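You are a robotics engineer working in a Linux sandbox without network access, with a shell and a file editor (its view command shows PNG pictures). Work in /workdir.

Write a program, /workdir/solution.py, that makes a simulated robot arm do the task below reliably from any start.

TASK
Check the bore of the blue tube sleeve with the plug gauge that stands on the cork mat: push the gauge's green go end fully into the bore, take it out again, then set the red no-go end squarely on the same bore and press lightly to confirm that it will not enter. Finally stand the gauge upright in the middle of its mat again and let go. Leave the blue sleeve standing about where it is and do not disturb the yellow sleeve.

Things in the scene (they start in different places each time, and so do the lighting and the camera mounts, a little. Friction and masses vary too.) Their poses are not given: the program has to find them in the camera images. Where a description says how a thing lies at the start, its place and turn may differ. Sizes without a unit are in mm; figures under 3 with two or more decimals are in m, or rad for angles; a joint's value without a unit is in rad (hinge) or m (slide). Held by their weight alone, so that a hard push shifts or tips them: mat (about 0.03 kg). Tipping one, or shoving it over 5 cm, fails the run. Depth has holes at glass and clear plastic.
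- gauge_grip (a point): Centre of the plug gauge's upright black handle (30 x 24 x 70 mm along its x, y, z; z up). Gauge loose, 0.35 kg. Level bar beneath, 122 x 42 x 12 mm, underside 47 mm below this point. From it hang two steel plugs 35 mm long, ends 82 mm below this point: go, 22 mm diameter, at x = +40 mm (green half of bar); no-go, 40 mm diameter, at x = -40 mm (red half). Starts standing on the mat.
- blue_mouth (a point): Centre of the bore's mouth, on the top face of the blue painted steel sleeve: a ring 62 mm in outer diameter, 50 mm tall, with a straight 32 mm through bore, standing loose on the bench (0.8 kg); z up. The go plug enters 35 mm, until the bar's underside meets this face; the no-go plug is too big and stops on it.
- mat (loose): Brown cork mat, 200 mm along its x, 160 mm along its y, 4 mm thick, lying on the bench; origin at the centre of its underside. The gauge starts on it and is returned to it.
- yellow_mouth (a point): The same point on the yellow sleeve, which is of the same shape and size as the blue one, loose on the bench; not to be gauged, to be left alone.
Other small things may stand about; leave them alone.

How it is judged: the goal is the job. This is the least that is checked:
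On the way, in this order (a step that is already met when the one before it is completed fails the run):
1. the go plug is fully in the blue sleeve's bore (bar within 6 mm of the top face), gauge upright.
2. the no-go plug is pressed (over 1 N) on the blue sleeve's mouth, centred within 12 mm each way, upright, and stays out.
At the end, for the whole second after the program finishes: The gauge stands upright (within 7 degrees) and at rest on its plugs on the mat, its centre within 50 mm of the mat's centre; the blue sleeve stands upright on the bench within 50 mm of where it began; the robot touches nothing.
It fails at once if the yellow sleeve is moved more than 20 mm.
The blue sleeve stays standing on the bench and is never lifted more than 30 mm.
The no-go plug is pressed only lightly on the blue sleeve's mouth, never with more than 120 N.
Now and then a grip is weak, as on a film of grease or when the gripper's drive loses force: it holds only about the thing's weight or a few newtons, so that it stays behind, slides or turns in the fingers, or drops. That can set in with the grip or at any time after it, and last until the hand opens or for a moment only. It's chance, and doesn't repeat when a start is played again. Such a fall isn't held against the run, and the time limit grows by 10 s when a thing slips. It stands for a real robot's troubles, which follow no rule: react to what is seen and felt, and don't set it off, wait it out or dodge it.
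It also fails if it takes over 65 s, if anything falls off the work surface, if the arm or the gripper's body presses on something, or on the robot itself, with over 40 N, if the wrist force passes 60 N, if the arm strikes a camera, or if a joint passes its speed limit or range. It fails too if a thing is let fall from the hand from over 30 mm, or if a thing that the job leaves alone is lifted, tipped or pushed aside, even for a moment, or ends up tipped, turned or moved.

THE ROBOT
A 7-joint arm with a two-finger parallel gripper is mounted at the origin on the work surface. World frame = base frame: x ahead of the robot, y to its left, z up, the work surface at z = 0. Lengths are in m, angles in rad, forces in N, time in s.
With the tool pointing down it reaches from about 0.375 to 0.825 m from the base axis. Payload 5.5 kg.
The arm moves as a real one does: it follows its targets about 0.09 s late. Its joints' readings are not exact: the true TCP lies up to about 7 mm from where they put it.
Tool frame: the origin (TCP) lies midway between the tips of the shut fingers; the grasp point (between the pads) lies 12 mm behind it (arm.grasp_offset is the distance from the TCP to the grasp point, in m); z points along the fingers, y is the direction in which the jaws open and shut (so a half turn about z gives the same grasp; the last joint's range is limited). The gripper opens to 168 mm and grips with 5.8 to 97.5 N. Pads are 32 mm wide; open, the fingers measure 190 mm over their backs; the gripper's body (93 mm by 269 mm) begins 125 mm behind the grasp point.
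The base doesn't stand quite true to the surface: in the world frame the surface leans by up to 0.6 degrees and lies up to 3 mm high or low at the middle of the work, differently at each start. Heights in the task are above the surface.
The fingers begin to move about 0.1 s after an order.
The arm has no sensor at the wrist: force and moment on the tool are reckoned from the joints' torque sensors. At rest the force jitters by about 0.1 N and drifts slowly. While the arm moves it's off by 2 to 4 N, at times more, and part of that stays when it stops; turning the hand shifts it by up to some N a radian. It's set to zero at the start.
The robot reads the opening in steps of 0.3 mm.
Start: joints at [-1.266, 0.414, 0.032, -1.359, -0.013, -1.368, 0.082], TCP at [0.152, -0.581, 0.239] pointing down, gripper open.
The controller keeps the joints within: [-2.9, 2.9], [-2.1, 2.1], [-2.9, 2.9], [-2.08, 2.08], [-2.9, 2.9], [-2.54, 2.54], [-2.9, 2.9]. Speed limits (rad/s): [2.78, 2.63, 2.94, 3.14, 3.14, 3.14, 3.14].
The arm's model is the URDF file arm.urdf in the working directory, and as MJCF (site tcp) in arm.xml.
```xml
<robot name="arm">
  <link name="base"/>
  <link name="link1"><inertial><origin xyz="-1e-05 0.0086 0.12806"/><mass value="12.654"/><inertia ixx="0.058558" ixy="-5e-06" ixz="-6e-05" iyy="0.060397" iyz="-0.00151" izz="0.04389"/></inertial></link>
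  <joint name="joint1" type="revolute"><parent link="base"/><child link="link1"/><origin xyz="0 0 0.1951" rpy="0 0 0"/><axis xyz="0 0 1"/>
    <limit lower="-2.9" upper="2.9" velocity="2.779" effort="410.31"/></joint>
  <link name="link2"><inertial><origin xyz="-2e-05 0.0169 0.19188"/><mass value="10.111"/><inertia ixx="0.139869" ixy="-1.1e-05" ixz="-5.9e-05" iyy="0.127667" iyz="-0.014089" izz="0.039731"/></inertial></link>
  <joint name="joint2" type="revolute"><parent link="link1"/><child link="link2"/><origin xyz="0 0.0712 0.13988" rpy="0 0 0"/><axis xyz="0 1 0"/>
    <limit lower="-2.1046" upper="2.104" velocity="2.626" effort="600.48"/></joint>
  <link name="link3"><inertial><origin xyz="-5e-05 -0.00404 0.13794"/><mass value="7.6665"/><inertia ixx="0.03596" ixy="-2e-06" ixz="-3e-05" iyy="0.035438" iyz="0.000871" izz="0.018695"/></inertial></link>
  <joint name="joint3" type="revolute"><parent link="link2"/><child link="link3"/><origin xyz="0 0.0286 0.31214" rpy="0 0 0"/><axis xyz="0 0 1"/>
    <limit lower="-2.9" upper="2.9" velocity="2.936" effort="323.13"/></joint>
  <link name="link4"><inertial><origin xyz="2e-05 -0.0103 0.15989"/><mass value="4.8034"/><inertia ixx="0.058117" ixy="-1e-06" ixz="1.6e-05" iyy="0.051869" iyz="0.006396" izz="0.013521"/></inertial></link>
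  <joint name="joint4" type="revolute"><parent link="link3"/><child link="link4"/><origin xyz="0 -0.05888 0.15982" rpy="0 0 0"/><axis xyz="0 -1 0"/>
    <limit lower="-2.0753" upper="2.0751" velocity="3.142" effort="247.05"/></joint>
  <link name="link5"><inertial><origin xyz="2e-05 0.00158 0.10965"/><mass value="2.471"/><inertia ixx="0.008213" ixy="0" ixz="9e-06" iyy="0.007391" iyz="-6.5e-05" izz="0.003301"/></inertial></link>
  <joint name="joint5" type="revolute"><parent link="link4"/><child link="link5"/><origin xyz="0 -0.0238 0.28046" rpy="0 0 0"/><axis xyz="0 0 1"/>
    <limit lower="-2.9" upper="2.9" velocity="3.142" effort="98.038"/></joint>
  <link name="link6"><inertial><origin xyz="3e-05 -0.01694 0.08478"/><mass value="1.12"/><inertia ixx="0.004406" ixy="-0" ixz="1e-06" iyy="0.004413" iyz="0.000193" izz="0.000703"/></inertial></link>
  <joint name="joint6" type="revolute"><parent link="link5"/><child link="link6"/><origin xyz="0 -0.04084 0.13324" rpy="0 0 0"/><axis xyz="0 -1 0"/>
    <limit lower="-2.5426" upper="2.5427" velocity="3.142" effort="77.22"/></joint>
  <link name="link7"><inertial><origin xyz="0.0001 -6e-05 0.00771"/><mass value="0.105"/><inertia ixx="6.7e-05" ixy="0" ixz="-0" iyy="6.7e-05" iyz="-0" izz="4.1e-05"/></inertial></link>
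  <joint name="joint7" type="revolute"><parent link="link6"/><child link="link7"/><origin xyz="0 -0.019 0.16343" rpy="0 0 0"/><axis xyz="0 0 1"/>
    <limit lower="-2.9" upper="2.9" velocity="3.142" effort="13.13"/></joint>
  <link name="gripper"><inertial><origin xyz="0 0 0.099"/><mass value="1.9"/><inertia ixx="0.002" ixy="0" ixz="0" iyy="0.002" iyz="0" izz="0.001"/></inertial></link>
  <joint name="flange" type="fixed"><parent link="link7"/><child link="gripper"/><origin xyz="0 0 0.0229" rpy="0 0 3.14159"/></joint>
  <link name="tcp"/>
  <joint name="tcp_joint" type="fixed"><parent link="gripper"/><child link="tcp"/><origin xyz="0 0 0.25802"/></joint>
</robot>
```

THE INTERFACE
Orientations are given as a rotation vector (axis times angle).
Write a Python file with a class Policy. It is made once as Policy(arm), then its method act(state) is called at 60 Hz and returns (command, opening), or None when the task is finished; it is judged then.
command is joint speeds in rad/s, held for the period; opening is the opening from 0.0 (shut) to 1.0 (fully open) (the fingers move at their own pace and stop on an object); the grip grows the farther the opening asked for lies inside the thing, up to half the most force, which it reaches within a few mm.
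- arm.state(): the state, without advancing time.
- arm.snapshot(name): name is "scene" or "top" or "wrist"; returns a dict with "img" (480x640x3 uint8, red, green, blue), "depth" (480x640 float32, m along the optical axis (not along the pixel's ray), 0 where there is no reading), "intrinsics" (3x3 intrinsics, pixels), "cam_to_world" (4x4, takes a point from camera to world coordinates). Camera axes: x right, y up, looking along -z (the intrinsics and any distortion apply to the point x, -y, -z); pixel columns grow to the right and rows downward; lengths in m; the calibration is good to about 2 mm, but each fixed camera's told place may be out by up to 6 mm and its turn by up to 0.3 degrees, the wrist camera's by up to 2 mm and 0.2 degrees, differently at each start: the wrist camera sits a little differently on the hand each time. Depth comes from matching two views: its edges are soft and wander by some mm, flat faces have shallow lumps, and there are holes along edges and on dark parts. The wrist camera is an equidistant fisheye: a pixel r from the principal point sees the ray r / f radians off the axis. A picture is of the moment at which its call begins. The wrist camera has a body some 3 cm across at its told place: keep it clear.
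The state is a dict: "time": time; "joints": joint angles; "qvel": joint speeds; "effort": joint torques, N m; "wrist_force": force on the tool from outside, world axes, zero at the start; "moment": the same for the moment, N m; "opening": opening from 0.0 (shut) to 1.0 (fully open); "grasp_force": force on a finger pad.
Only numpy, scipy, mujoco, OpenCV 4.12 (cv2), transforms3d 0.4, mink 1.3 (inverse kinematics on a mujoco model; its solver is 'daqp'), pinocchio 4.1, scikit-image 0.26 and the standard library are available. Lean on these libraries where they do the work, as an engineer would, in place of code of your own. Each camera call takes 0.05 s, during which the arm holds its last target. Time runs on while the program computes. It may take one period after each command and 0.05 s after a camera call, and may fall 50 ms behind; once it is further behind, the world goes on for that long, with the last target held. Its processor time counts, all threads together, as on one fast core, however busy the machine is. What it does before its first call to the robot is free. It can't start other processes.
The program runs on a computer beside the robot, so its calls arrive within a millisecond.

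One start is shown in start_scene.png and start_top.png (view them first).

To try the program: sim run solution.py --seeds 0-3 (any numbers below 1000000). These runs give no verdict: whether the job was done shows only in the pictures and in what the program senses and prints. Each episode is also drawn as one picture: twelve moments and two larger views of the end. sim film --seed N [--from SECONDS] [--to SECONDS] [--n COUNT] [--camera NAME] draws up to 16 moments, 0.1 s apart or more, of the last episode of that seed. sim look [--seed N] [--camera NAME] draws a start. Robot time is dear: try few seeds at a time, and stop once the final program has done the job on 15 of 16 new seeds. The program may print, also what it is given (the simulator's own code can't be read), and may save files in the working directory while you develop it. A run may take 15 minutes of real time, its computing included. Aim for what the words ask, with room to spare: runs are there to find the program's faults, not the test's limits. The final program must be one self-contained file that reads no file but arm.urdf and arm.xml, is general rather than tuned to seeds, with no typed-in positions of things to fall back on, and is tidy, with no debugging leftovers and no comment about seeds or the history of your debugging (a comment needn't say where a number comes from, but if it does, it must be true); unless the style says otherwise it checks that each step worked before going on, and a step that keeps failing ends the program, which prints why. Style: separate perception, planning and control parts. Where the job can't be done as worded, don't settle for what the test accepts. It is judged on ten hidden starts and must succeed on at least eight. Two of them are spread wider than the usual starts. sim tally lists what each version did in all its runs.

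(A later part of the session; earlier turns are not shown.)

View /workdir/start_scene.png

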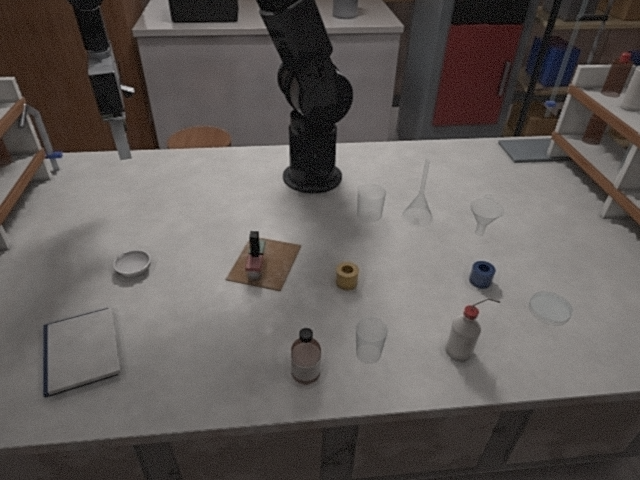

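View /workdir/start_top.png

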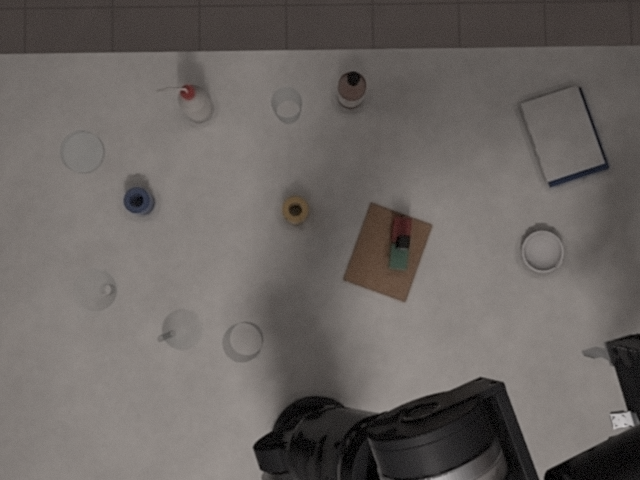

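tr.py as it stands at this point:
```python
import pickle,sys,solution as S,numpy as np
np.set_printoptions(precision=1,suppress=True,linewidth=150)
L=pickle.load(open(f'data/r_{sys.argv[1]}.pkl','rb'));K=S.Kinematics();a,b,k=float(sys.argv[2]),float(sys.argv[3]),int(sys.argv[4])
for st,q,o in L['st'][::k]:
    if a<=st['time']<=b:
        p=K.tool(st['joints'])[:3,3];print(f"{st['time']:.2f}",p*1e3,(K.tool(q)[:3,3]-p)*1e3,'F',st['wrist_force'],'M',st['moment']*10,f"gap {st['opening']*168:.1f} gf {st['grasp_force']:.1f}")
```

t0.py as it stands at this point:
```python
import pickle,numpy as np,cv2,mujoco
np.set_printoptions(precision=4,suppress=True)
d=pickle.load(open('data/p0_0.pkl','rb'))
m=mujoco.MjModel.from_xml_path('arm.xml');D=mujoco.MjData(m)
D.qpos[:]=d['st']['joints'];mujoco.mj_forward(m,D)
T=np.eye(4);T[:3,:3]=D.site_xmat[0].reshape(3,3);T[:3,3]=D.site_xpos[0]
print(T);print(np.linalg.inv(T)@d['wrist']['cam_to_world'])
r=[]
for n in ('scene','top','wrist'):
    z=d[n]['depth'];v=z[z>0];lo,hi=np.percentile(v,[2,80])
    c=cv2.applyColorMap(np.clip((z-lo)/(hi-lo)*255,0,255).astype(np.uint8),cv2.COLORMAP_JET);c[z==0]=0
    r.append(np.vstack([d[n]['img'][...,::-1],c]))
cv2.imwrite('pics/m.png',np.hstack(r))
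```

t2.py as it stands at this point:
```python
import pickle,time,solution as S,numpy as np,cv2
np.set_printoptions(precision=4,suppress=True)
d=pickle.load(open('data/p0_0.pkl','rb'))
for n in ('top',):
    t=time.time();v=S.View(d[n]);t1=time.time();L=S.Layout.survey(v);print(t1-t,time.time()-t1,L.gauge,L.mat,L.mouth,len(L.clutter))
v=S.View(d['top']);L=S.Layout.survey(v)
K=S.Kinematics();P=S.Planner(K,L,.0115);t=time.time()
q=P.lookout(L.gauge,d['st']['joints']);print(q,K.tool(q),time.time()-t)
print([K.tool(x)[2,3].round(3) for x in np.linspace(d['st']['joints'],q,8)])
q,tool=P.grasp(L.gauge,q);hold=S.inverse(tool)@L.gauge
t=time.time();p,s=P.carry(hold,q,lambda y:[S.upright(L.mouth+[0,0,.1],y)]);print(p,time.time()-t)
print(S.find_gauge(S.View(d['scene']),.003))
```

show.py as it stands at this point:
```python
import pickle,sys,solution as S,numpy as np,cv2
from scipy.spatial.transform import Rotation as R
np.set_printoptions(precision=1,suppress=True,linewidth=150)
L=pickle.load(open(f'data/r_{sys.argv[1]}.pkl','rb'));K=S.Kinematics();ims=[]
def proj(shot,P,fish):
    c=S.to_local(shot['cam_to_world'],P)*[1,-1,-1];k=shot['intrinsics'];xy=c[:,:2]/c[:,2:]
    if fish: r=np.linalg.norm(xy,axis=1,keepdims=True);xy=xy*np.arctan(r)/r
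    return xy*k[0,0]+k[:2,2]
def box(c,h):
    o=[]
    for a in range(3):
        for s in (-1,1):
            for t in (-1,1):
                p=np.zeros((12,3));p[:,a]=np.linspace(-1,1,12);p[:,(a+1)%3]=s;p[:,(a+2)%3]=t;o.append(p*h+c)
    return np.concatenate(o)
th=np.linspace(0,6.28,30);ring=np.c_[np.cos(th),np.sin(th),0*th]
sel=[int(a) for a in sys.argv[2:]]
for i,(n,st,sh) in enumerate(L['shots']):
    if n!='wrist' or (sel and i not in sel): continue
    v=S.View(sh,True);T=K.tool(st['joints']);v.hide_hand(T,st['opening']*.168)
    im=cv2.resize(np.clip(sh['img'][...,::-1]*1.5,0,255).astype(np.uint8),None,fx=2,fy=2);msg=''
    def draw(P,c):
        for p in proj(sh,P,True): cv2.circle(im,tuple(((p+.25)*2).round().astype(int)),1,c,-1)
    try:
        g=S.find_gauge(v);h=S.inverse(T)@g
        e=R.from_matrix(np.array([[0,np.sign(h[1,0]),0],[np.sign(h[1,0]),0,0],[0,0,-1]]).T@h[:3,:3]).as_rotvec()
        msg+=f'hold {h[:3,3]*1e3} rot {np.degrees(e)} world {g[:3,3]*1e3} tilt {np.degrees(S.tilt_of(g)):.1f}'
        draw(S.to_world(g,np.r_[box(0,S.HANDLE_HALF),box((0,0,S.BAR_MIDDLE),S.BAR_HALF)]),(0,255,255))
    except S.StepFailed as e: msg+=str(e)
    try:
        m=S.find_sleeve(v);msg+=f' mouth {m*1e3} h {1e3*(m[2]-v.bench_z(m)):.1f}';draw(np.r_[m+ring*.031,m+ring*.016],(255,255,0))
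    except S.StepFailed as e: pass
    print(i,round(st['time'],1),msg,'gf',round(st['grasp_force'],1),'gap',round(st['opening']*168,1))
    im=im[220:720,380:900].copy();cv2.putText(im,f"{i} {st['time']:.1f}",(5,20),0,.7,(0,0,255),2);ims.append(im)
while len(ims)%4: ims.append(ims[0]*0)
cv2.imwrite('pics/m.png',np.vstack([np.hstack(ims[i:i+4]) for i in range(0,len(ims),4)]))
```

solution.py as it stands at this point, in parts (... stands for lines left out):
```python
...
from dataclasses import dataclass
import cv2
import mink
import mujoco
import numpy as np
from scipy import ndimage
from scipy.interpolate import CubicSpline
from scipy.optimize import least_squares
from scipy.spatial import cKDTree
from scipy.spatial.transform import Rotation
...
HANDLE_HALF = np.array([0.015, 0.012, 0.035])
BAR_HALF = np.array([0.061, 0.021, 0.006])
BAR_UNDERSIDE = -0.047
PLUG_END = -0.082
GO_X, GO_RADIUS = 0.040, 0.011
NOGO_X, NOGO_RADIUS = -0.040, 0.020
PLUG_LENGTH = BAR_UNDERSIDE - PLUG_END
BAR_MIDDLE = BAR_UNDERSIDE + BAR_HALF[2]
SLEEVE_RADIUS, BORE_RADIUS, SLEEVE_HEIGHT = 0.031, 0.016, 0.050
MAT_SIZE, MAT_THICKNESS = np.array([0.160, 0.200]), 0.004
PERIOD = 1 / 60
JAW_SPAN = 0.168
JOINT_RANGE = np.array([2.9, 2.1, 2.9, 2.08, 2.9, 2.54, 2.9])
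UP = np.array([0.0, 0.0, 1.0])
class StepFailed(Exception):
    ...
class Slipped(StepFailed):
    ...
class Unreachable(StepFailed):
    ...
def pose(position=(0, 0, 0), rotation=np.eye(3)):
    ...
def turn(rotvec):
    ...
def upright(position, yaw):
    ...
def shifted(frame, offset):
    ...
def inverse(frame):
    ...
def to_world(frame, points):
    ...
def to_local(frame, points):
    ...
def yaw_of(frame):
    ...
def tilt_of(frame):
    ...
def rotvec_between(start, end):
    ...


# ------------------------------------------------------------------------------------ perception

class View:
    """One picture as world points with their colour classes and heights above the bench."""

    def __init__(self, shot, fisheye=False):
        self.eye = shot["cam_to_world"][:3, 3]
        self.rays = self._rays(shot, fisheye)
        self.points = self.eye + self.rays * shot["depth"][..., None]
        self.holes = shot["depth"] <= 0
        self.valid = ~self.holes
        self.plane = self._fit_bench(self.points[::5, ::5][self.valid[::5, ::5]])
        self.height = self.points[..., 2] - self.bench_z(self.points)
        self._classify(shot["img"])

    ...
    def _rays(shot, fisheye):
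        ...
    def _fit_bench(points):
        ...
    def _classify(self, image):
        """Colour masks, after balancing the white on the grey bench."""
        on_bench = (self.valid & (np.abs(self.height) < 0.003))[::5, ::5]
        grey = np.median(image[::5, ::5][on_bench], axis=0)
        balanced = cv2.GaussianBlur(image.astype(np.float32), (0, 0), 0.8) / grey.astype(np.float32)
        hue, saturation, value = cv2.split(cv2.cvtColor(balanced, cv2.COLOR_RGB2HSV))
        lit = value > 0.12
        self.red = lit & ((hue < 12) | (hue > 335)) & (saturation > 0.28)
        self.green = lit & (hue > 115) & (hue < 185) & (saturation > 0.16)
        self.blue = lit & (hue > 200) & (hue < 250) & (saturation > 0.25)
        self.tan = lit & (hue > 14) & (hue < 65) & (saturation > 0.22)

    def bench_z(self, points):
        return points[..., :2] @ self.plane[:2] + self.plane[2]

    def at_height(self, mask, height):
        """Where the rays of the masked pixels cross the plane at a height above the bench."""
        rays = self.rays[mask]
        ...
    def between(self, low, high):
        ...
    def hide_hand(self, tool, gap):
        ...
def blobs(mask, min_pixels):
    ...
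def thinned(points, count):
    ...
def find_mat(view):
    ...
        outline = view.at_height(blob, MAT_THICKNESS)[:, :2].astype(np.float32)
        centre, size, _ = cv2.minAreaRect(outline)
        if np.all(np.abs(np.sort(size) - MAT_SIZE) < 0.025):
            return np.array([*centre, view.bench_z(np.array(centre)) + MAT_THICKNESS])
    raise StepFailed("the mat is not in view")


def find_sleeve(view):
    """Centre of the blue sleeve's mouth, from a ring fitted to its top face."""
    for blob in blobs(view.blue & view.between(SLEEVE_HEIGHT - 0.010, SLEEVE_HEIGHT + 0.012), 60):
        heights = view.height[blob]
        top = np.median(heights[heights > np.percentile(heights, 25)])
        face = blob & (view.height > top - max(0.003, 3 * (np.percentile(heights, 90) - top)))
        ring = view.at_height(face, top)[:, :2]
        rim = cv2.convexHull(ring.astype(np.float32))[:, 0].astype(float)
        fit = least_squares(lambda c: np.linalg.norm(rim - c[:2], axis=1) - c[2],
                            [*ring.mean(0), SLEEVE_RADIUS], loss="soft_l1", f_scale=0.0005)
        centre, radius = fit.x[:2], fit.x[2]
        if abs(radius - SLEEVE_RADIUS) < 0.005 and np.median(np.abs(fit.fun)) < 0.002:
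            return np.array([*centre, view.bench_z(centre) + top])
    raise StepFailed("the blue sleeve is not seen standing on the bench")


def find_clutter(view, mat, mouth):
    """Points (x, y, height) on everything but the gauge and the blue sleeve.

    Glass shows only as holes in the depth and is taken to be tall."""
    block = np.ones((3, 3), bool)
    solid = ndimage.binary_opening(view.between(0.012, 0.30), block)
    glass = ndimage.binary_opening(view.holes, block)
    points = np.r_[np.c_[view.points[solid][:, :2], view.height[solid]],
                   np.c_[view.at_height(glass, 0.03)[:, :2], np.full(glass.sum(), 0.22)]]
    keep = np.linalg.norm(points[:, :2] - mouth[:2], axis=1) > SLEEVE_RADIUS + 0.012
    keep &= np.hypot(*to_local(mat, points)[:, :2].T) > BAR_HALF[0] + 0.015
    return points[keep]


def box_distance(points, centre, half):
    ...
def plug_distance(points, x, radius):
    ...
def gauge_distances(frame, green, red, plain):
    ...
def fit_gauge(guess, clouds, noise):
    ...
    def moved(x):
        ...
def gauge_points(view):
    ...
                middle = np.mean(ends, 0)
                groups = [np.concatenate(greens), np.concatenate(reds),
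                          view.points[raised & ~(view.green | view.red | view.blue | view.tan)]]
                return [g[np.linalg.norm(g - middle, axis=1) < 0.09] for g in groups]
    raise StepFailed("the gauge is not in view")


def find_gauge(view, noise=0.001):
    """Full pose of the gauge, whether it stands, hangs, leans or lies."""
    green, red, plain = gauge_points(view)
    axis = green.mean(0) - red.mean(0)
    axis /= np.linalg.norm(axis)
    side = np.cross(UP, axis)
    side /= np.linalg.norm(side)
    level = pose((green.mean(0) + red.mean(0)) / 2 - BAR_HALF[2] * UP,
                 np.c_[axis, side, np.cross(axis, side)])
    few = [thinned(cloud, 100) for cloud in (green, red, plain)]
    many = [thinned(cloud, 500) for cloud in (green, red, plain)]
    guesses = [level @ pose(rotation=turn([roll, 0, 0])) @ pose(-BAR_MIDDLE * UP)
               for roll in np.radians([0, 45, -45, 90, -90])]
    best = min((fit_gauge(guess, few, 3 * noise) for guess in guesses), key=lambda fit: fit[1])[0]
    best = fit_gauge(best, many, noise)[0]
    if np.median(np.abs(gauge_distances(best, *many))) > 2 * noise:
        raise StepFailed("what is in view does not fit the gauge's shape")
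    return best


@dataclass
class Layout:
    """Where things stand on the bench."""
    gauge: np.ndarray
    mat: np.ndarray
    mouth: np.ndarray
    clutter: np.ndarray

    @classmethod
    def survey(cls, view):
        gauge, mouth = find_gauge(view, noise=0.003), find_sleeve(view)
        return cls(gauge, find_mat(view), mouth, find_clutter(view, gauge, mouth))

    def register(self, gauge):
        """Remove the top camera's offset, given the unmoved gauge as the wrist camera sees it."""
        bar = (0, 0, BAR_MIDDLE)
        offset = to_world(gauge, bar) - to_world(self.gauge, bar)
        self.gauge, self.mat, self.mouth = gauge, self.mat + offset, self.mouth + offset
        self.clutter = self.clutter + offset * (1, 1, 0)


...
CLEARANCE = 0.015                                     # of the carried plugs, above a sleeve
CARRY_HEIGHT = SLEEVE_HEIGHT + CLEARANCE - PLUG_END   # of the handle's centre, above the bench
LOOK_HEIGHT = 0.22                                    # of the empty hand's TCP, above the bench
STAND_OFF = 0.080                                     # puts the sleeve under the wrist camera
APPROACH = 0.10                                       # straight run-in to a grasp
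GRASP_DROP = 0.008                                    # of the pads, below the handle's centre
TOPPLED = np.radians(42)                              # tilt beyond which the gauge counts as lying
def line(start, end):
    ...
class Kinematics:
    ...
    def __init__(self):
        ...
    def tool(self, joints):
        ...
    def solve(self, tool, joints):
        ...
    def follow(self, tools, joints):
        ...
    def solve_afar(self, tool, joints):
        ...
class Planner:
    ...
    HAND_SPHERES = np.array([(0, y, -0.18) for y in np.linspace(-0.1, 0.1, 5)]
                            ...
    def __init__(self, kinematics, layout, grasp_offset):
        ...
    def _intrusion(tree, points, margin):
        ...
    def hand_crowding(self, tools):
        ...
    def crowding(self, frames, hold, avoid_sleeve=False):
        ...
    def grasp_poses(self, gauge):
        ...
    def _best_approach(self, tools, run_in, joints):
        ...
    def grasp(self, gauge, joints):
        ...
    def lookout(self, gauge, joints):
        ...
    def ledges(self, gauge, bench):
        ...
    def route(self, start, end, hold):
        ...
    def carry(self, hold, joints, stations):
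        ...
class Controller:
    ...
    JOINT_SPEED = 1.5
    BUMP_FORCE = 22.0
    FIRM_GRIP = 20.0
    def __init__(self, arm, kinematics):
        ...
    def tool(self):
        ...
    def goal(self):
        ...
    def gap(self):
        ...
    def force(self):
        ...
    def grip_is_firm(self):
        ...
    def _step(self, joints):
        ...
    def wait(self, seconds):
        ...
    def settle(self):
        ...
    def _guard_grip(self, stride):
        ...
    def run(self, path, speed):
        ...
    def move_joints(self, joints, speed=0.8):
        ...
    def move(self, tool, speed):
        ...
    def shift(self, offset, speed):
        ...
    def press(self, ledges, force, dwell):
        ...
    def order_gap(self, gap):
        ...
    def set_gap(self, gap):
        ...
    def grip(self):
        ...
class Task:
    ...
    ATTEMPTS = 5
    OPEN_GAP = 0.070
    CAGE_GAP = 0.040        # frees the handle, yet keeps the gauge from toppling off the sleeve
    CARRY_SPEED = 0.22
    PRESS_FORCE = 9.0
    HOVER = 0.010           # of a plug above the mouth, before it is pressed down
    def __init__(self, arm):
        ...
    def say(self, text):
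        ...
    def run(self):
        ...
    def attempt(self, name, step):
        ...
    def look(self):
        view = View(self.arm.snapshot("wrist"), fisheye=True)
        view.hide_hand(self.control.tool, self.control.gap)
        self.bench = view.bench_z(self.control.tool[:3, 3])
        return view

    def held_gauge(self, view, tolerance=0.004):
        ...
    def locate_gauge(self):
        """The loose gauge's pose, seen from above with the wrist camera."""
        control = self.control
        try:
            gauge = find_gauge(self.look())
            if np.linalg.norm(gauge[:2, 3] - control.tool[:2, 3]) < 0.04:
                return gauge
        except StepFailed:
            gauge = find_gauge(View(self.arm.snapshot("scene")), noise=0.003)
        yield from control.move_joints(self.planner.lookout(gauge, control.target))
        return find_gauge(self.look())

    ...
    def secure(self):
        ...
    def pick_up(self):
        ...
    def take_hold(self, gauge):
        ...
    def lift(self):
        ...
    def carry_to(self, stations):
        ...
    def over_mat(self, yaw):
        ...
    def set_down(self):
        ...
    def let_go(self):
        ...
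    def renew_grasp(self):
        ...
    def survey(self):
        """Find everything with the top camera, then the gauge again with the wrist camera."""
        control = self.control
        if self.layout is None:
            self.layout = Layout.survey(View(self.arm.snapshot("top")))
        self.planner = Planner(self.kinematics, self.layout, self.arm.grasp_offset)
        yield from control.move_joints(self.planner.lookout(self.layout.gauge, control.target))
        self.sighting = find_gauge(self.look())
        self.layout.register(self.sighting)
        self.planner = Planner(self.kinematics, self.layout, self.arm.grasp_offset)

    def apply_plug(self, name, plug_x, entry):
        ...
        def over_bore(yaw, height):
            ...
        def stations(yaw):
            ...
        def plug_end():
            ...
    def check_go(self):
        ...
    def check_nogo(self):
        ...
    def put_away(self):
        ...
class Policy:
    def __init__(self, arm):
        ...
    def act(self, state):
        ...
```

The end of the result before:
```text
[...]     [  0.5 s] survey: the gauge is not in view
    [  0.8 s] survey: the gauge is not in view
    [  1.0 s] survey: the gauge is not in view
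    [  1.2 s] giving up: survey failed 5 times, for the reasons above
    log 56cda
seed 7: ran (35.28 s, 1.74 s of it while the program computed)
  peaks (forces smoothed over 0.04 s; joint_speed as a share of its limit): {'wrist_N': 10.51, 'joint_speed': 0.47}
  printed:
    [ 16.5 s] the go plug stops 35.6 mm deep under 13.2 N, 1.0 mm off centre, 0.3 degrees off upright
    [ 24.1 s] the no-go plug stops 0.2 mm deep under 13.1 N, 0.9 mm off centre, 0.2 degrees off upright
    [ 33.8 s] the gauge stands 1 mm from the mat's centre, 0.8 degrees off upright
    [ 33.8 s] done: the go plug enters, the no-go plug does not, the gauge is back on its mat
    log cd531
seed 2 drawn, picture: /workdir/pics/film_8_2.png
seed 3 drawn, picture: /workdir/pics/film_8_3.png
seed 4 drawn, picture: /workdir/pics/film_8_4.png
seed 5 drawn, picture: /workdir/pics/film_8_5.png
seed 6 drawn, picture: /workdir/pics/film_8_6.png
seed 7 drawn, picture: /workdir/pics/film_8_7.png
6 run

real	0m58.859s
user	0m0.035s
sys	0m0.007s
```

```bash
cd /workdir; cat > t3.py <<'E'
import pickle,glob,solution as S,numpy as np,cv2
ims=[]
for f in sorted(glob.glob('data/r_*'))[:12]:
    sh=pickle.load(open(f,'rb'))['shots'][0][2];v=S.View(sh)
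    im=sh['img'].astype(np.float32);grey=np.median(im[v.valid&(abs(v.height)<.003)],0)
    h,s,val=cv2.split(cv2.cvtColor(cv2.GaussianBlur(im,(0,0),.8)/grey,cv2.COLOR_RGB2HSV))
    o=np.clip(im*1.5,0,255).astype(np.uint8)[...,::-1].copy();m=o//3
    r=v.between(.035,.065)
    m[v.tan]=(0,120,160);m[v.red]=(0,0,255);m[v.green]=(0,255,0);m[v.blue]=(255,0,0)
    print(f,grey)
    for nm,k in dict(red=r&((h<20)|(h>330))&(s>.2),green=r&(h>70)&(h<190)&(s>.08),blue=r&(h>195)&(h<260)&(s>.15)).items():
        k=S.blobs(k,10)[0];print('  ',nm,k.sum(),'h',np.percentile((h[k]+60)%360-60,[10,50,90]).round(),'s',np.percentile(s[k],[10,50,90]).round(2),'v',np.percentile(val[k],[10,50,90]).round(2))
    ims.append(cv2.resize(np.hstack([o[140:320,110:500],m[140:320,110:500]]),None,fx=1.3,fy=1.3))
if len(ims)%2: ims.append(ims[0]*0)
cv2.imwrite('pics/m.png',np.vstack([np.hstack(ims[i:i+2]) for i in range(0,len(ims),2)]))
E
python3 t3.py
```

View /workdir/pics/m.png

```text
data/r_4f1dd.pkl [128. 123. 117.]
   red 344 h [-2. -0.  4.] s [0.44 0.47 0.51] v [0.42 0.63 0.71]
   green 332 h [106. 151. 154.] s [0.12 0.2  0.23] v [0.49 0.56 0.58]
   blue 383 h [223. 224. 225.] s [0.23 0.36 0.39] v [0.63 0.74 0.79]
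data/r_56cda.pkl [126. 121. 118.]
   red 327 h [1. 2. 9.] s [0.34 0.36 0.37] v [0.48 0.53 0.56]
   green 300 h [ 96. 139. 144.] s [0.1  0.13 0.15] v [0.51 0.56 0.59]
   blue 397 h [222. 223. 225.] s [0.21 0.31 0.34] v [0.53 0.57 0.65]
data/r_85533.pkl [123. 117. 115.]
   red 215 h [-0.  2.  7.] s [0.48 0.53 0.56] v [0.39 0.61 0.67]
   green 343 h [100. 141. 147.] s [0.15 0.21 0.25] v [0.35 0.45 0.48]
   blue 375 h [223. 224. 226.] s [0.2  0.27 0.3 ] v [0.46 0.67 0.71]
data/r_a8213.pkl [132. 123. 120.]
   red 235 h [0. 2. 9.] s [0.37 0.42 0.43] v [0.65 0.76 0.79]
   green 339 h [101. 145. 149.] s [0.13 0.18 0.2 ] v [0.51 0.6  0.63]
   blue 347 h [220. 220. 222.] s [0.23 0.35 0.39] v [0.45 0.5  0.56]
data/r_cd531.pkl [127. 121. 117.]
   red 381 h [-2. -0.  6.] s [0.44 0.49 0.57] v [0.4  0.7  0.78]
   green 222 h [113. 150. 157.] s [0.11 0.17 0.22] v [0.47 0.52 0.54]
   blue 363 h [222. 223. 224.] s [0.26 0.38 0.41] v [0.6  0.65 0.69]
data/r_e1448.pkl [137. 132. 128.]
   red 376 h [-0.  2. 11.] s [0.39 0.42 0.43] v [0.57 0.65 0.67]
   green 278 h [ 99. 140. 146.] s [0.13 0.18 0.21] v [0.49 0.57 0.6 ]
   blue 348 h [222. 222. 223.] s [0.24 0.37 0.39] v [0.63 0.67 0.73]
data/r_eda6d.pkl [123. 119. 115.]
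   red 322 h [-1.  0.  6.] s [0.44 0.47 0.49] v [0.5  0.58 0.6 ]
   green 254 h [ 96. 143. 150.] s [0.14 0.2  0.25] v [0.32 0.47 0.51]
   blue 355 h [223. 224. 225.] s [0.28 0.38 0.41] v [0.58 0.66 0.7 ]
```

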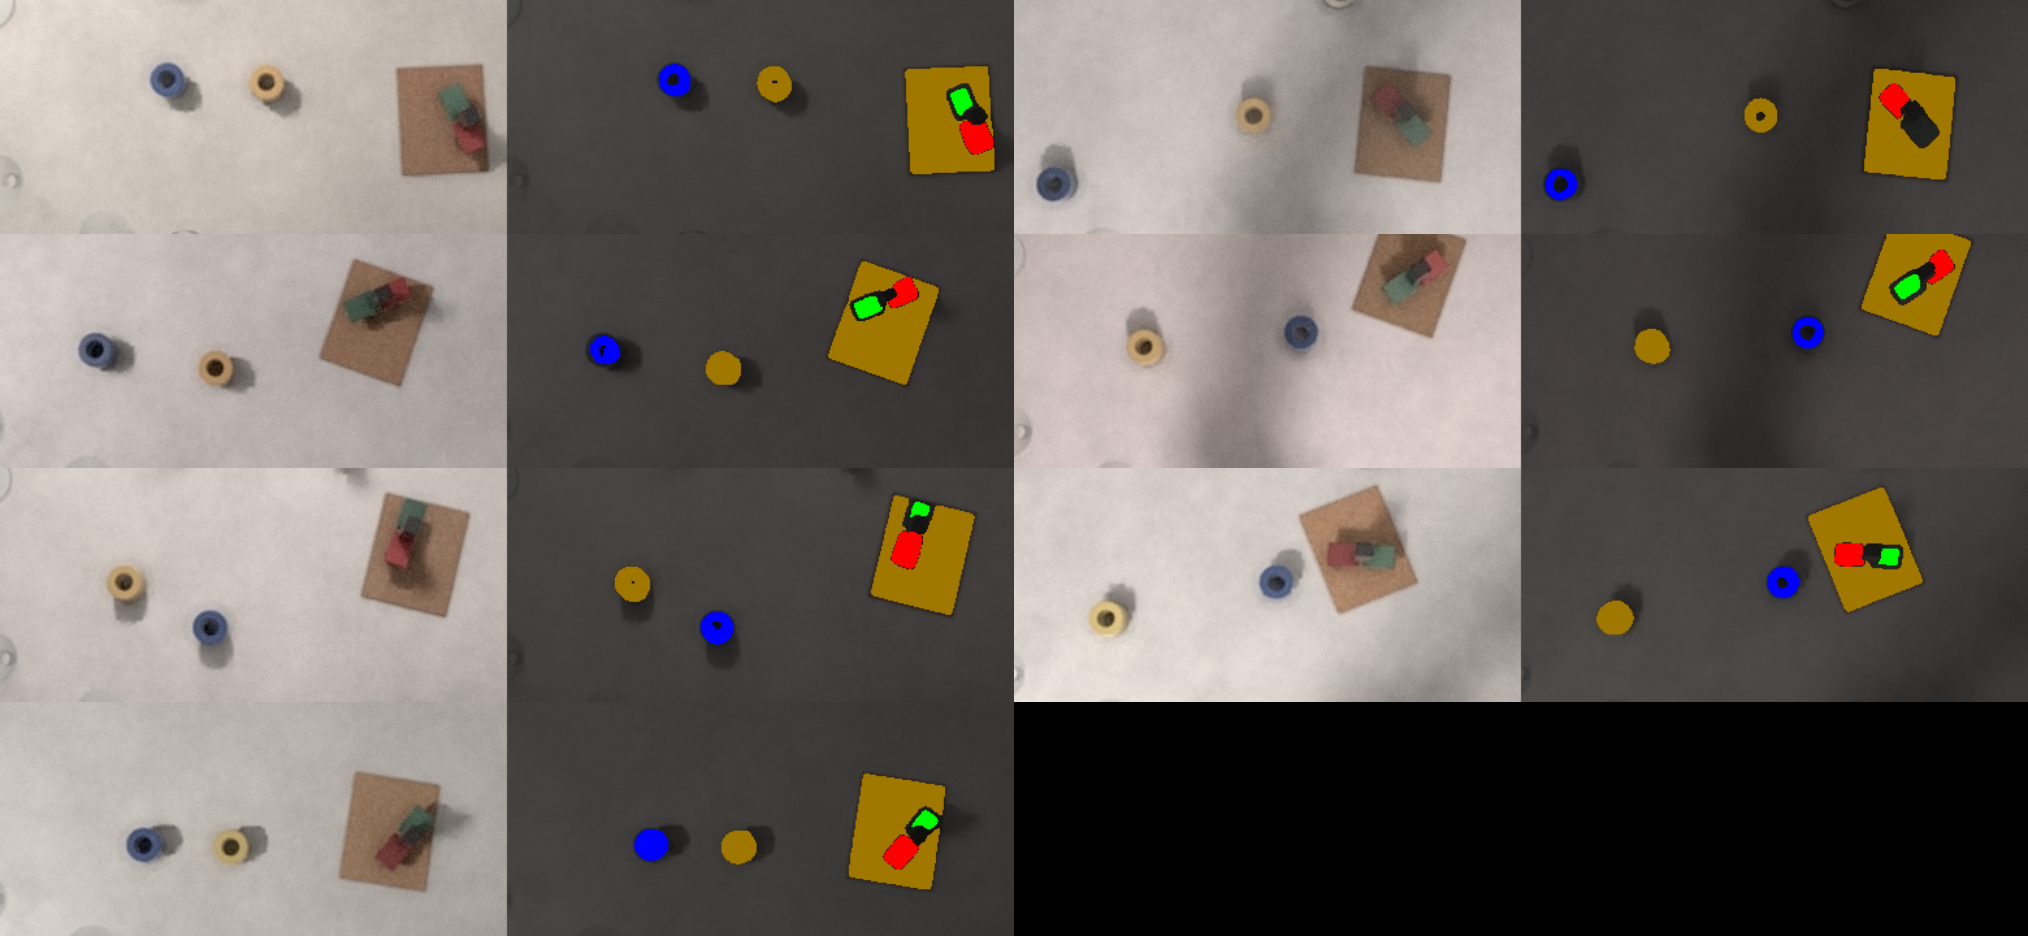

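```bash
cd /workdir; cat > ed.py <<'E'
s=open('solution.py').read()
def cut(a,b,new):
    global s
    i=s.index(a); j=s.index(b,i) if b else len(s); s=s[:i]+new+s[j:]
def rep(a,b):
    global s
    assert s.count(a)==1,a; s=s.replace(a,b)
def save(): open('solution.py','w').write(s); open('dev.py','w').write(s+open('logtail.py').read())
E
cat > edit.py <<'E'
from ed import *
cut('        lit = value > 0.12','    def bench_z','''        tinted = saturation * value > 0.025
        self.red = tinted & ((hue < 12) | (hue > 335)) & (saturation > 0.15)
        self.green = tinted & (hue > 105) & (hue < 185) & (saturation > 0.06)
        self.blue = tinted & (hue > 200) & (hue < 250) & (saturation > 0.10)
        self.tan = tinted & (hue > 12) & (hue < 65) & (saturation > 0.14)

''')
rep('"""Colour masks, after balancing the white on the grey bench."""','"""Colour masks, white-balanced on the bench; they go by hue, since glare pales the paint."""')
cut('def find_sleeve','def find_clutter','''def find_sleeve(view):
    """Centre of the blue sleeve's mouth, from a circle fitted to the rim of its top face."""
    band = 4 * view.noise
    for blob in blobs(view.blue & view.between(SLEEVE_HEIGHT - 0.010, SLEEVE_HEIGHT + 0.012), 60):
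        top = np.median(view.height[blob])
        ring = view.at_height(blob & (view.height > top - band), top)[:, :2]
        rim = cv2.convexHull(ring.astype(np.float32))[:, 0].astype(float)
        fit = least_squares(lambda c: np.linalg.norm(rim - c[:2], axis=1) - c[2],
                            [*ring.mean(0), SLEEVE_RADIUS], loss="soft_l1", f_scale=0.0005)
        centre, radius = fit.x[:2], fit.x[2]
        if abs(radius - SLEEVE_RADIUS) < band and np.median(np.abs(fit.fun)) < view.noise:
            return np.array([*centre, view.bench_z(centre) + top])
    raise StepFailed("the blue sleeve is not seen standing on the bench")


''')
rep('''    def __init__(self, shot, fisheye=False):
''','''    def __init__(self, arm, camera):
        shot = arm.snapshot(camera)
        self.noise = 0.001 if camera == "wrist" else 0.003      # of a depth reading
''')
rep('self._rays(shot, fisheye)','self._rays(shot, fisheye=camera == "wrist")')
rep('def find_gauge(view, noise=0.001):','def find_gauge(view):')
rep('few, 3 * noise)','few, 3 * view.noise)');rep('many, noise)','many, view.noise)');rep('> 2 * noise','> 2 * view.noise')
cut('    @classmethod\n    def survey','    def register','''    @classmethod
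    def survey(cls, top, scene):
        gauge, mat, mouth = (first_sight(find, top, scene) for find in (find_gauge, find_mat, find_sleeve))
        return cls(gauge, mat, mouth, find_clutter(top, gauge, mouth))

''')
rep('''@dataclass
''','''def first_sight(find, view, other_view):
    try:
        return find(view)
    except StepFailed:
        return find(other_view)


@dataclass
''')
rep('def find_clutter(view, mat, mouth)','def find_clutter(view, gauge, mouth)')
rep('np.hypot(*to_local(mat, points)[:, :2].T) > BAR_HALF[0] + 0.015','np.linalg.norm(points[:, :2] - gauge[:2, 3], axis=1) > BAR_HALF[0] + 0.015')
rep('View(self.arm.snapshot("wrist"), fisheye=True)','View(self.arm, "wrist")')
rep('find_gauge(View(self.arm.snapshot("scene")), noise=0.003)','first_sight(find_gauge, View(self.arm, "scene"), View(self.arm, "top"))')
rep('Layout.survey(View(self.arm.snapshot("top")))','Layout.survey(View(self.arm, "top"), View(self.arm, "scene"))')
save()
E
python3 edit.py
sed -i 's/v=S.View(sh,True)/v=S.View(type("A",(),{"snapshot":lambda s,n:sh})(),"wrist")/' show.py
cat > t4.py <<'E'
import pickle,glob,sys,solution as S,numpy as np,cv2
np.set_printoptions(precision=1,suppress=True,linewidth=170)
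K=S.Kinematics()
def V(sh,n,k):
    im=sh['img'].astype(float);g=im.mean(2,keepdims=True)*im.mean((0,1))/im.mean()
    im=(g+k*(im-g)+np.random.randn(*im.shape)*3*(k<1)).clip(0,255).astype(np.uint8)
    return S.View(type("A",(),{"snapshot":lambda s,n:dict(sh,img=im)})(),n)
def T(f,v):
    try: r=f(v)
    except S.StepFailed as e: return 'FAIL'
    return r*1e3 if r.ndim==1 else np.r_[r[:3,3]*1e3,np.degrees([S.yaw_of(r),S.tilt_of(r)])]
d=pickle.load(open('data/p0_0.pkl','rb'))
for k in (1,.55): v=V(d['scene'],'scene',k);print('scene',[T(f,v) for f in (S.find_gauge,S.find_mat,S.find_sleeve)])
for f in sorted(glob.glob('data/r_*')):
    L=pickle.load(open(f,'rb'));print(f)
    for k in (1,.55):
        v=V(L['shots'][0][2],'top',k);print('  top',*[T(f,v) for f in (S.find_gauge,S.find_mat,S.find_sleeve)])
        W=[s for s in L['shots'] if s[0]=='wrist'];H=[]
        for i,(n,st,sh) in enumerate(W):
            v=V(sh,n,k);t=K.tool(st['joints']);v.hide_hand(t,st['opening']*.168)
            if i==0: print('     first',T(S.find_gauge,v))
            if i==2: print('     sleeve',T(S.find_sleeve,v))
            if st['grasp_force']>20:
                H.append(S.to_world(S.inverse(t)@S.find_gauge(v),(.04,0,-.082))*1e3)
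        if H: print('     tip',np.mean(H,0),np.ptp(H,axis=0))
E
OMP_NUM_THREADS=1 python3 t4.py
```

```text
scene [array([ 566.8, -147.3,   78.6,  -93.9,    1.5]), array([ 588.9, -147.5,   -3.7]), array([527.2,   3.9,  40.8])]
scene [array([ 567.9, -148.9,   78.5,  -94.1,    1.4]), array([ 588.8, -148.1,   -3.7]), array([528.9,   4.5,  41.1])]
data/r_4f1dd.pkl
  top [ 497.9 -338.1   85.9   28.7    4. ] [ 501.8 -306.4    4.9] [559.5 199.1  48.9]
     first [ 504.9 -328.1   87.1   23.7    1.1]
     sleeve [561.5 209.7  52.6]
     tip [  0.  -40.   63.4] [0.4 1.8 0.2]
  top [ 502.  -334.8   85.9   28.8    2.2] [ 501.4 -306.9    4.9] [559.2 198.8  49. ]
     first [ 504.8 -328.1   87.1   23.7    1.1]
     sleeve [561.5 209.7  52.6]
     tip [  0.1 -40.1  63.4] [0.7 1.4 0.2]
data/r_56cda.pkl
  top [ 525.9 -226.7   91.2 -134.     2.2] [ 512.8 -235.2   10.1] [394.9 388.5  52.7]
  top [ 526.2 -227.1   91.  -136.8    2.8] [ 512.9 -234.8   10.1] [394.9 388.2  52.8]
data/r_85533.pkl
  top [ 616.9 -210.8   90.6  121.6    3.9] [ 581.7 -211.3    7.1] [518.8 296.5  55.1]
  top [ 621.8 -207.6   90.1  120.3    2.1] [ 581.2 -211.8    7.1] [517.1 296.6  55.5]
data/r_a8213.pkl
  top [ 653.5 -233.7   93.8  123.8   11.9] [ 670.7 -226.2    3.1] [554.1 -23.6  47.1]
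     first [ 668.2 -228.5   90.7  126.1    0.6]
     sleeve [563.2 -21.9  54.7]
     tip [ -0.1 -40.5  63.6] [0.4 2.3 0.2]
  top [ 656.1 -228.5   85.8  130.7    2.8] [ 670.9 -227.2    3.1] [554.1 -23.8  47.1]
     first [ 667.8 -227.7   90.7  126.7    0.2]
     sleeve [563.2 -21.8  54.7]
     tip [  0.  -40.3  63.6] [0.4 3.1 0.2]
data/r_cd531.pkl
  top [ 614.4 -231.4   87.6  -13.3    4.3] [ 580.6 -254.3    5.8] [433.7 114.9  50.5]
     first [ 618.5 -225.1   90.4  -17.8    1.3]
     sleeve [437.7 120.2  56.1]
     tip [  0.9 -40.3  63.4] [0.4 3.1 0.2]
  top [ 614.9 -232.    87.3  -21.6    1.5] [ 580.3 -254.7    5.8] [434.  114.3  50.5]
     first [ 618.5 -224.9   90.4  -17.9    1.2]
     sleeve [437.6 120.2  56.1]
     tip [  0.9 -40.7  63.4] [0.7 2.8 0.3]
data/r_e1448.pkl
  top [ 566.6 -144.5   87.6  -89.5    1.1] [ 582.5 -137.2    5.2] [518.   15.8  50.6]
     first [ 573.4 -145.    89.8  -94.4    0.2]
     sleeve [527.5  11.2  53.8]
     tip [-2.1 38.3 73.2] [0.6 3.  0.2]
  top [ 566.5 -143.4   87.5  -93.4    1. ] [ 581.9 -137.3    5.3] [517.9  15.8  50.6]
     first [ 573.5 -145.9   89.8  -94.6    0.4]
     sleeve [527.8  11.5  53.9]
     tip [-1.9 38.9 73.2] [1.  1.7 0.1]
data/r_eda6d.pkl
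  top [ 471.8 -254.8   83.8  -46.     1.8] [ 483.3 -231.7    2.2] [462.7 213.2  49.8]
     first [ 476.  -251.5   85.9  -40.6    0.2]
     sleeve [465.6 219.4  53.3]
     tip [-0.7 40.1 63.6] [0.4 2.4 0.2]
  top [ 470.9 -257.7   83.4  -34.7    3.8] [ 483.8 -231.8    2.2] [462.5 213.2  49.9]
     first [ 475.9 -251.5   85.9  -40.2    0.3]
     sleeve [465.5 219.2  53.3]
     tip [-0.7 40.1 63.6] [0.6 2.9 0.1]
```

```bash
cd /workdir; cat > edit.py <<'E'
from ed import *
rep('''        raise StepFailed("what is in view does not fit the gauge's shape")
    return best
''','''        raise StepFailed("what is in view does not fit the gauge's shape")
    # Flat faces say little about the position along the bar; its ends do, if both are seen.
    green_end = np.percentile(to_local(best, green)[:, 0], 98)
    red_end = np.percentile(to_local(best, red)[:, 0], 2)
    if abs(green_end - red_end - 2 * BAR_HALF[0]) < 0.007:
        best = best @ pose(((green_end + red_end) / 2, 0, 0))
    return best
''')
save()
E
python3 edit.py; OMP_NUM_THREADS=1 python3 t4.py | grep tip;  python3 tr.py a8213 5 26 20 | cut -c1-32 | paste - - -
cat > inj.py <<'E'
import sys
# inj.py out.py "cond" duration : part the fingers once when cond holds
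open(sys.argv[1],'w').write(open('dev.py').read()+f'''
_Log = Policy
class Policy(_Log):
    t0 = None; n = 0
    def act(s, state):
        r = super().act(state)
        T = s.task
        if r is not None and s.t0 is None and T.hold is not None and T.control.holding:
            g = T.control.tool @ T.hold
            go, ng = to_world(g, [(GO_X,0,PLUG_END),(NOGO_X,0,PLUG_END)]) - T.layout.mouth
            dgo, dng, t = np.hypot(*go[:2]), np.hypot(*ng[:2]), state['time']
            dm = np.linalg.norm(g[:2,3]-T.layout.mat[:2]); side = abs(go @ g[:3,1])
            if {sys.argv[2]}:
                s.t0 = t; print('INJECT', t)
        if r is not None and s.t0 is not None and state['time'] < s.t0 + {sys.argv[3]}:
            return r[0], max(r[1], 0.033/0.168)
        return r
''')
E
python3 inj.py iA.py "dm>0.17" 0.3
python3 inj.py iB.py "t>15 and dgo<0.005 and go[2]>-0.015" 0.3
python3 inj.py iC.py "t>17 and dng<0.03" 0.3
for x in A:2 B:4 C:6; do sim run i${x%:*}.py --seeds ${x#*:}; done
```

```text
     tip [  0.  -40.   63.4] [0.4 2.3 0.2]
     tip [  0.  -40.   63.4] [0.4 2.1 0.1]
     tip [ -0.1 -40.3  63.6] [0.4 1.7 0.2]
     tip [ -0.1 -40.1  63.6] [0.5 1.2 0.1]
     tip [  0.9 -40.1  63.4] [0.4 1.5 0.2]
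     tip [  0.9 -40.1  63.4] [0.8 1.7 0.2]
     tip [-2.1 37.8 73.2] [0.6 1.6 0.2]
     tip [-2.  38.1 73.2] [0.9 1.4 0.2]
     tip [-0.7 39.4 63.6] [0.4 0.8 0.2]
     tip [-0.7 39.7 63.6] [0.3 1.  0.1]
5.05 [ 667.8 -227.8   71.8] [-0.	5.38 [ 666.6 -227.4   99.3] [ 0.	5.72 [ 668.4 -228.1  134.6] [-1.
6.05 [ 667.7 -227.9  134.7] [-0.	6.54 [ 667.9 -227.2  133.9] [-0.	6.88 [ 658.5 -220.4  129.5] [-7.
7.21 [ 620.7 -187.3  131.4] [-14	7.54 [ 567.4 -139.9  132.2] [-12	7.88 [ 531.5 -108.1  132.9] [-3.
8.21 [ 526.4 -102.9  132.5] [-0.	8.68 [ 531.8 -100.4  133.2] [ 9.	9.02 [568.7 -69.6 129.7] [ 8.4  
9.35 [587.9 -54.3 128.4] [-0.3 -	9.84 [587.7 -54.4 128.5] [-0.1 -	10.18 [588.2 -54.3 123.7] [-0.7 
10.51 [588.1 -54.9 121.7] [-0.5 	10.84 [588.  -54.7 119.9] [-0.4 	11.18 [588.  -54.7 118.3] [-0.4 
11.51 [588.  -54.6 116.7] [-0.4 	11.84 [588.  -54.6 115.1] [-0.4 	12.18 [588.1 -54.7 110.8] [-0.6 
12.51 [587.8 -54.6  97.8] [-0.2 	12.84 [587.8 -54.6  89.1] [-0.3 	13.18 [588.1 -54.6  87.5] [-0.6 
13.51 [588.  -54.6  85.7] [-0.4 	13.84 [588.  -54.6  84.1] [-0.4 	14.18 [588.1 -54.7  82.8] [-0.5 
14.51 [588.1 -54.7  82.8] [-0.5 	14.99 [588.1 -54.7  82.8] [-0.5 	15.32 [588.  -54.7  82.9] [-0.4 
15.66 [587.7 -54.6  99.3] [-0.2 	15.99 [588.1 -54.6 120. ] [-0.5 	16.32 [588.  -54.6 132.5] [-0.5 
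16.82 [587.8 -54.6 134.4] [-0.3 	17.16 [577.8 -59.7 134.8] [-13.8	17.49 [522.1 -80.2 135. ] [-15.3
17.82 [479.6 -48.2 136.3] [-2.5 	18.16 [476.9 -36.6 135.4] [-0.9 	18.63 [476.5 -36.4 134.7] [-0.5 
18.97 [482.3 -32.1 132.9] [ 9.7 	19.30 [519.6  -2.7 130.3] [ 8.4 	19.63 [539.4  13.3 128.5] [-0.1 
20.12 [539.4  13.3 128.7] [-0.1 	20.45 [540.   13.4 123.9] [-0.7 	20.78 [539.8  13.  121.8] [-0.5 
21.12 [539.7  13.1 120.1] [-0.4 	21.45 [539.7  13.1 118.5] [-0.4 	21.78 [539.8  13.2 117.8] [-0.5 
22.12 [539.8  13.2 117.8] [-0.5 	22.60 [539.6  13.1 117.9] [-0.4 	22.93 [540.4  13.1 134. ] [-1.2 
23.43 [539.7  13.1 134.5] [-1.2 	23.77 [532.8   2.9 134.3] [-2.9 	24.10 [517.7 -33.4 134.6] [ -4.2
24.43 [503.1 -88.8 134.8] [ -0.1	24.77 [ 507.1 -147.3  136. ] [  	25.10 [ 539.4 -191.5  135.8] [16
25.43 [ 593.  -215.4  135.6] [18	25.77 [ 645.  -225.2  135.2] [13	
seed 2: ran (44.05 s, 1.73 s of it while the program computed)
  peaks (forces smoothed over 0.04 s; joint_speed as a share of its limit): {'wrist_N': 8.81, 'joint_speed': 0.42}
  printed:
    INJECT 8.25
    [  9.1 s] go check: the grip gave way (32 mm, 0 N)
    [ 23.7 s] the go plug stops 35.4 mm deep under 9.8 N, 1.1 mm off centre, 0.0 degrees off upright
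    [ 31.4 s] the no-go plug stops 0.4 mm deep under 9.3 N, 0.6 mm off centre, 0.2 degrees off upright
    [ 42.6 s] the gauge stands 2 mm from the mat's centre, 0.3 degrees off upright
    [ 42.6 s] done: the go plug enters, the no-go plug does not, the gauge is back on its mat
    log 85533
seed 2 drawn, picture: /workdir/pics/film_9_2.png
1 run
seed 4: ran (29.5 s, 1.08 s of it while the program computed)
  peaks (forces smoothed over 0.04 s; joint_speed as a share of its limit): {'wrist_N': 10.65, 'joint_speed': 0.4}
  printed:
    [ 14.2 s] go check: the gauge moved 4 mm and 0 degrees in the fingers
    INJECT 16.5583
    [ 17.5 s] go check: the grip gave way (32 mm, 0 N)
    [ 22.6 s] go check: the grip gave way (30 mm, 10 N)
    [ 26.4 s] go check: the gauge is not in view
    [ 26.7 s] go check: the gauge is not in view
    [ 26.9 s] giving up: go check failed 5 times, for the reasons above
    [ 26.9 s] putting away: the gauge is not in view
    [ 27.2 s] putting away: the gauge is not in view
    [ 27.4 s] putting away: the gauge is not in view
    [ 27.7 s] putting away: the gauge is not in view
    [ 27.9 s] putting away: the gauge is not in view
    log a8213
seed 4 drawn, picture: /workdir/pics/film_10_4.png
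1 run
seed 6: ran (55.08 s, 2.74 s of it while the program computed)
  peaks (forces smoothed over 0.04 s; joint_speed as a share of its limit): {'wrist_N': 12.97, 'joint_speed': 0.46}
  printed:
    [  5.2 s] go check: the grip gave way (30 mm, 9 N)
    [ 25.9 s] the go plug stops 34.5 mm deep under 11.9 N, 1.3 mm off centre, 0.3 degrees off upright
    INJECT 32.875
    [ 33.3 s] no-go check: the grip gave way (32 mm, 0 N)
    [ 41.0 s] the no-go plug stops 0.3 mm deep under 9.5 N, 0.6 mm off centre, 0.2 degrees off upright
    [ 53.5 s] the gauge stands 0 mm from the mat's centre, 0.3 degrees off upright
    [ 53.5 s] done: the go plug enters, the no-go plug does not, the gauge is back on its mat
    log 56cda
seed 6 drawn, picture: /workdir/pics/film_11_6.png
1 run
```

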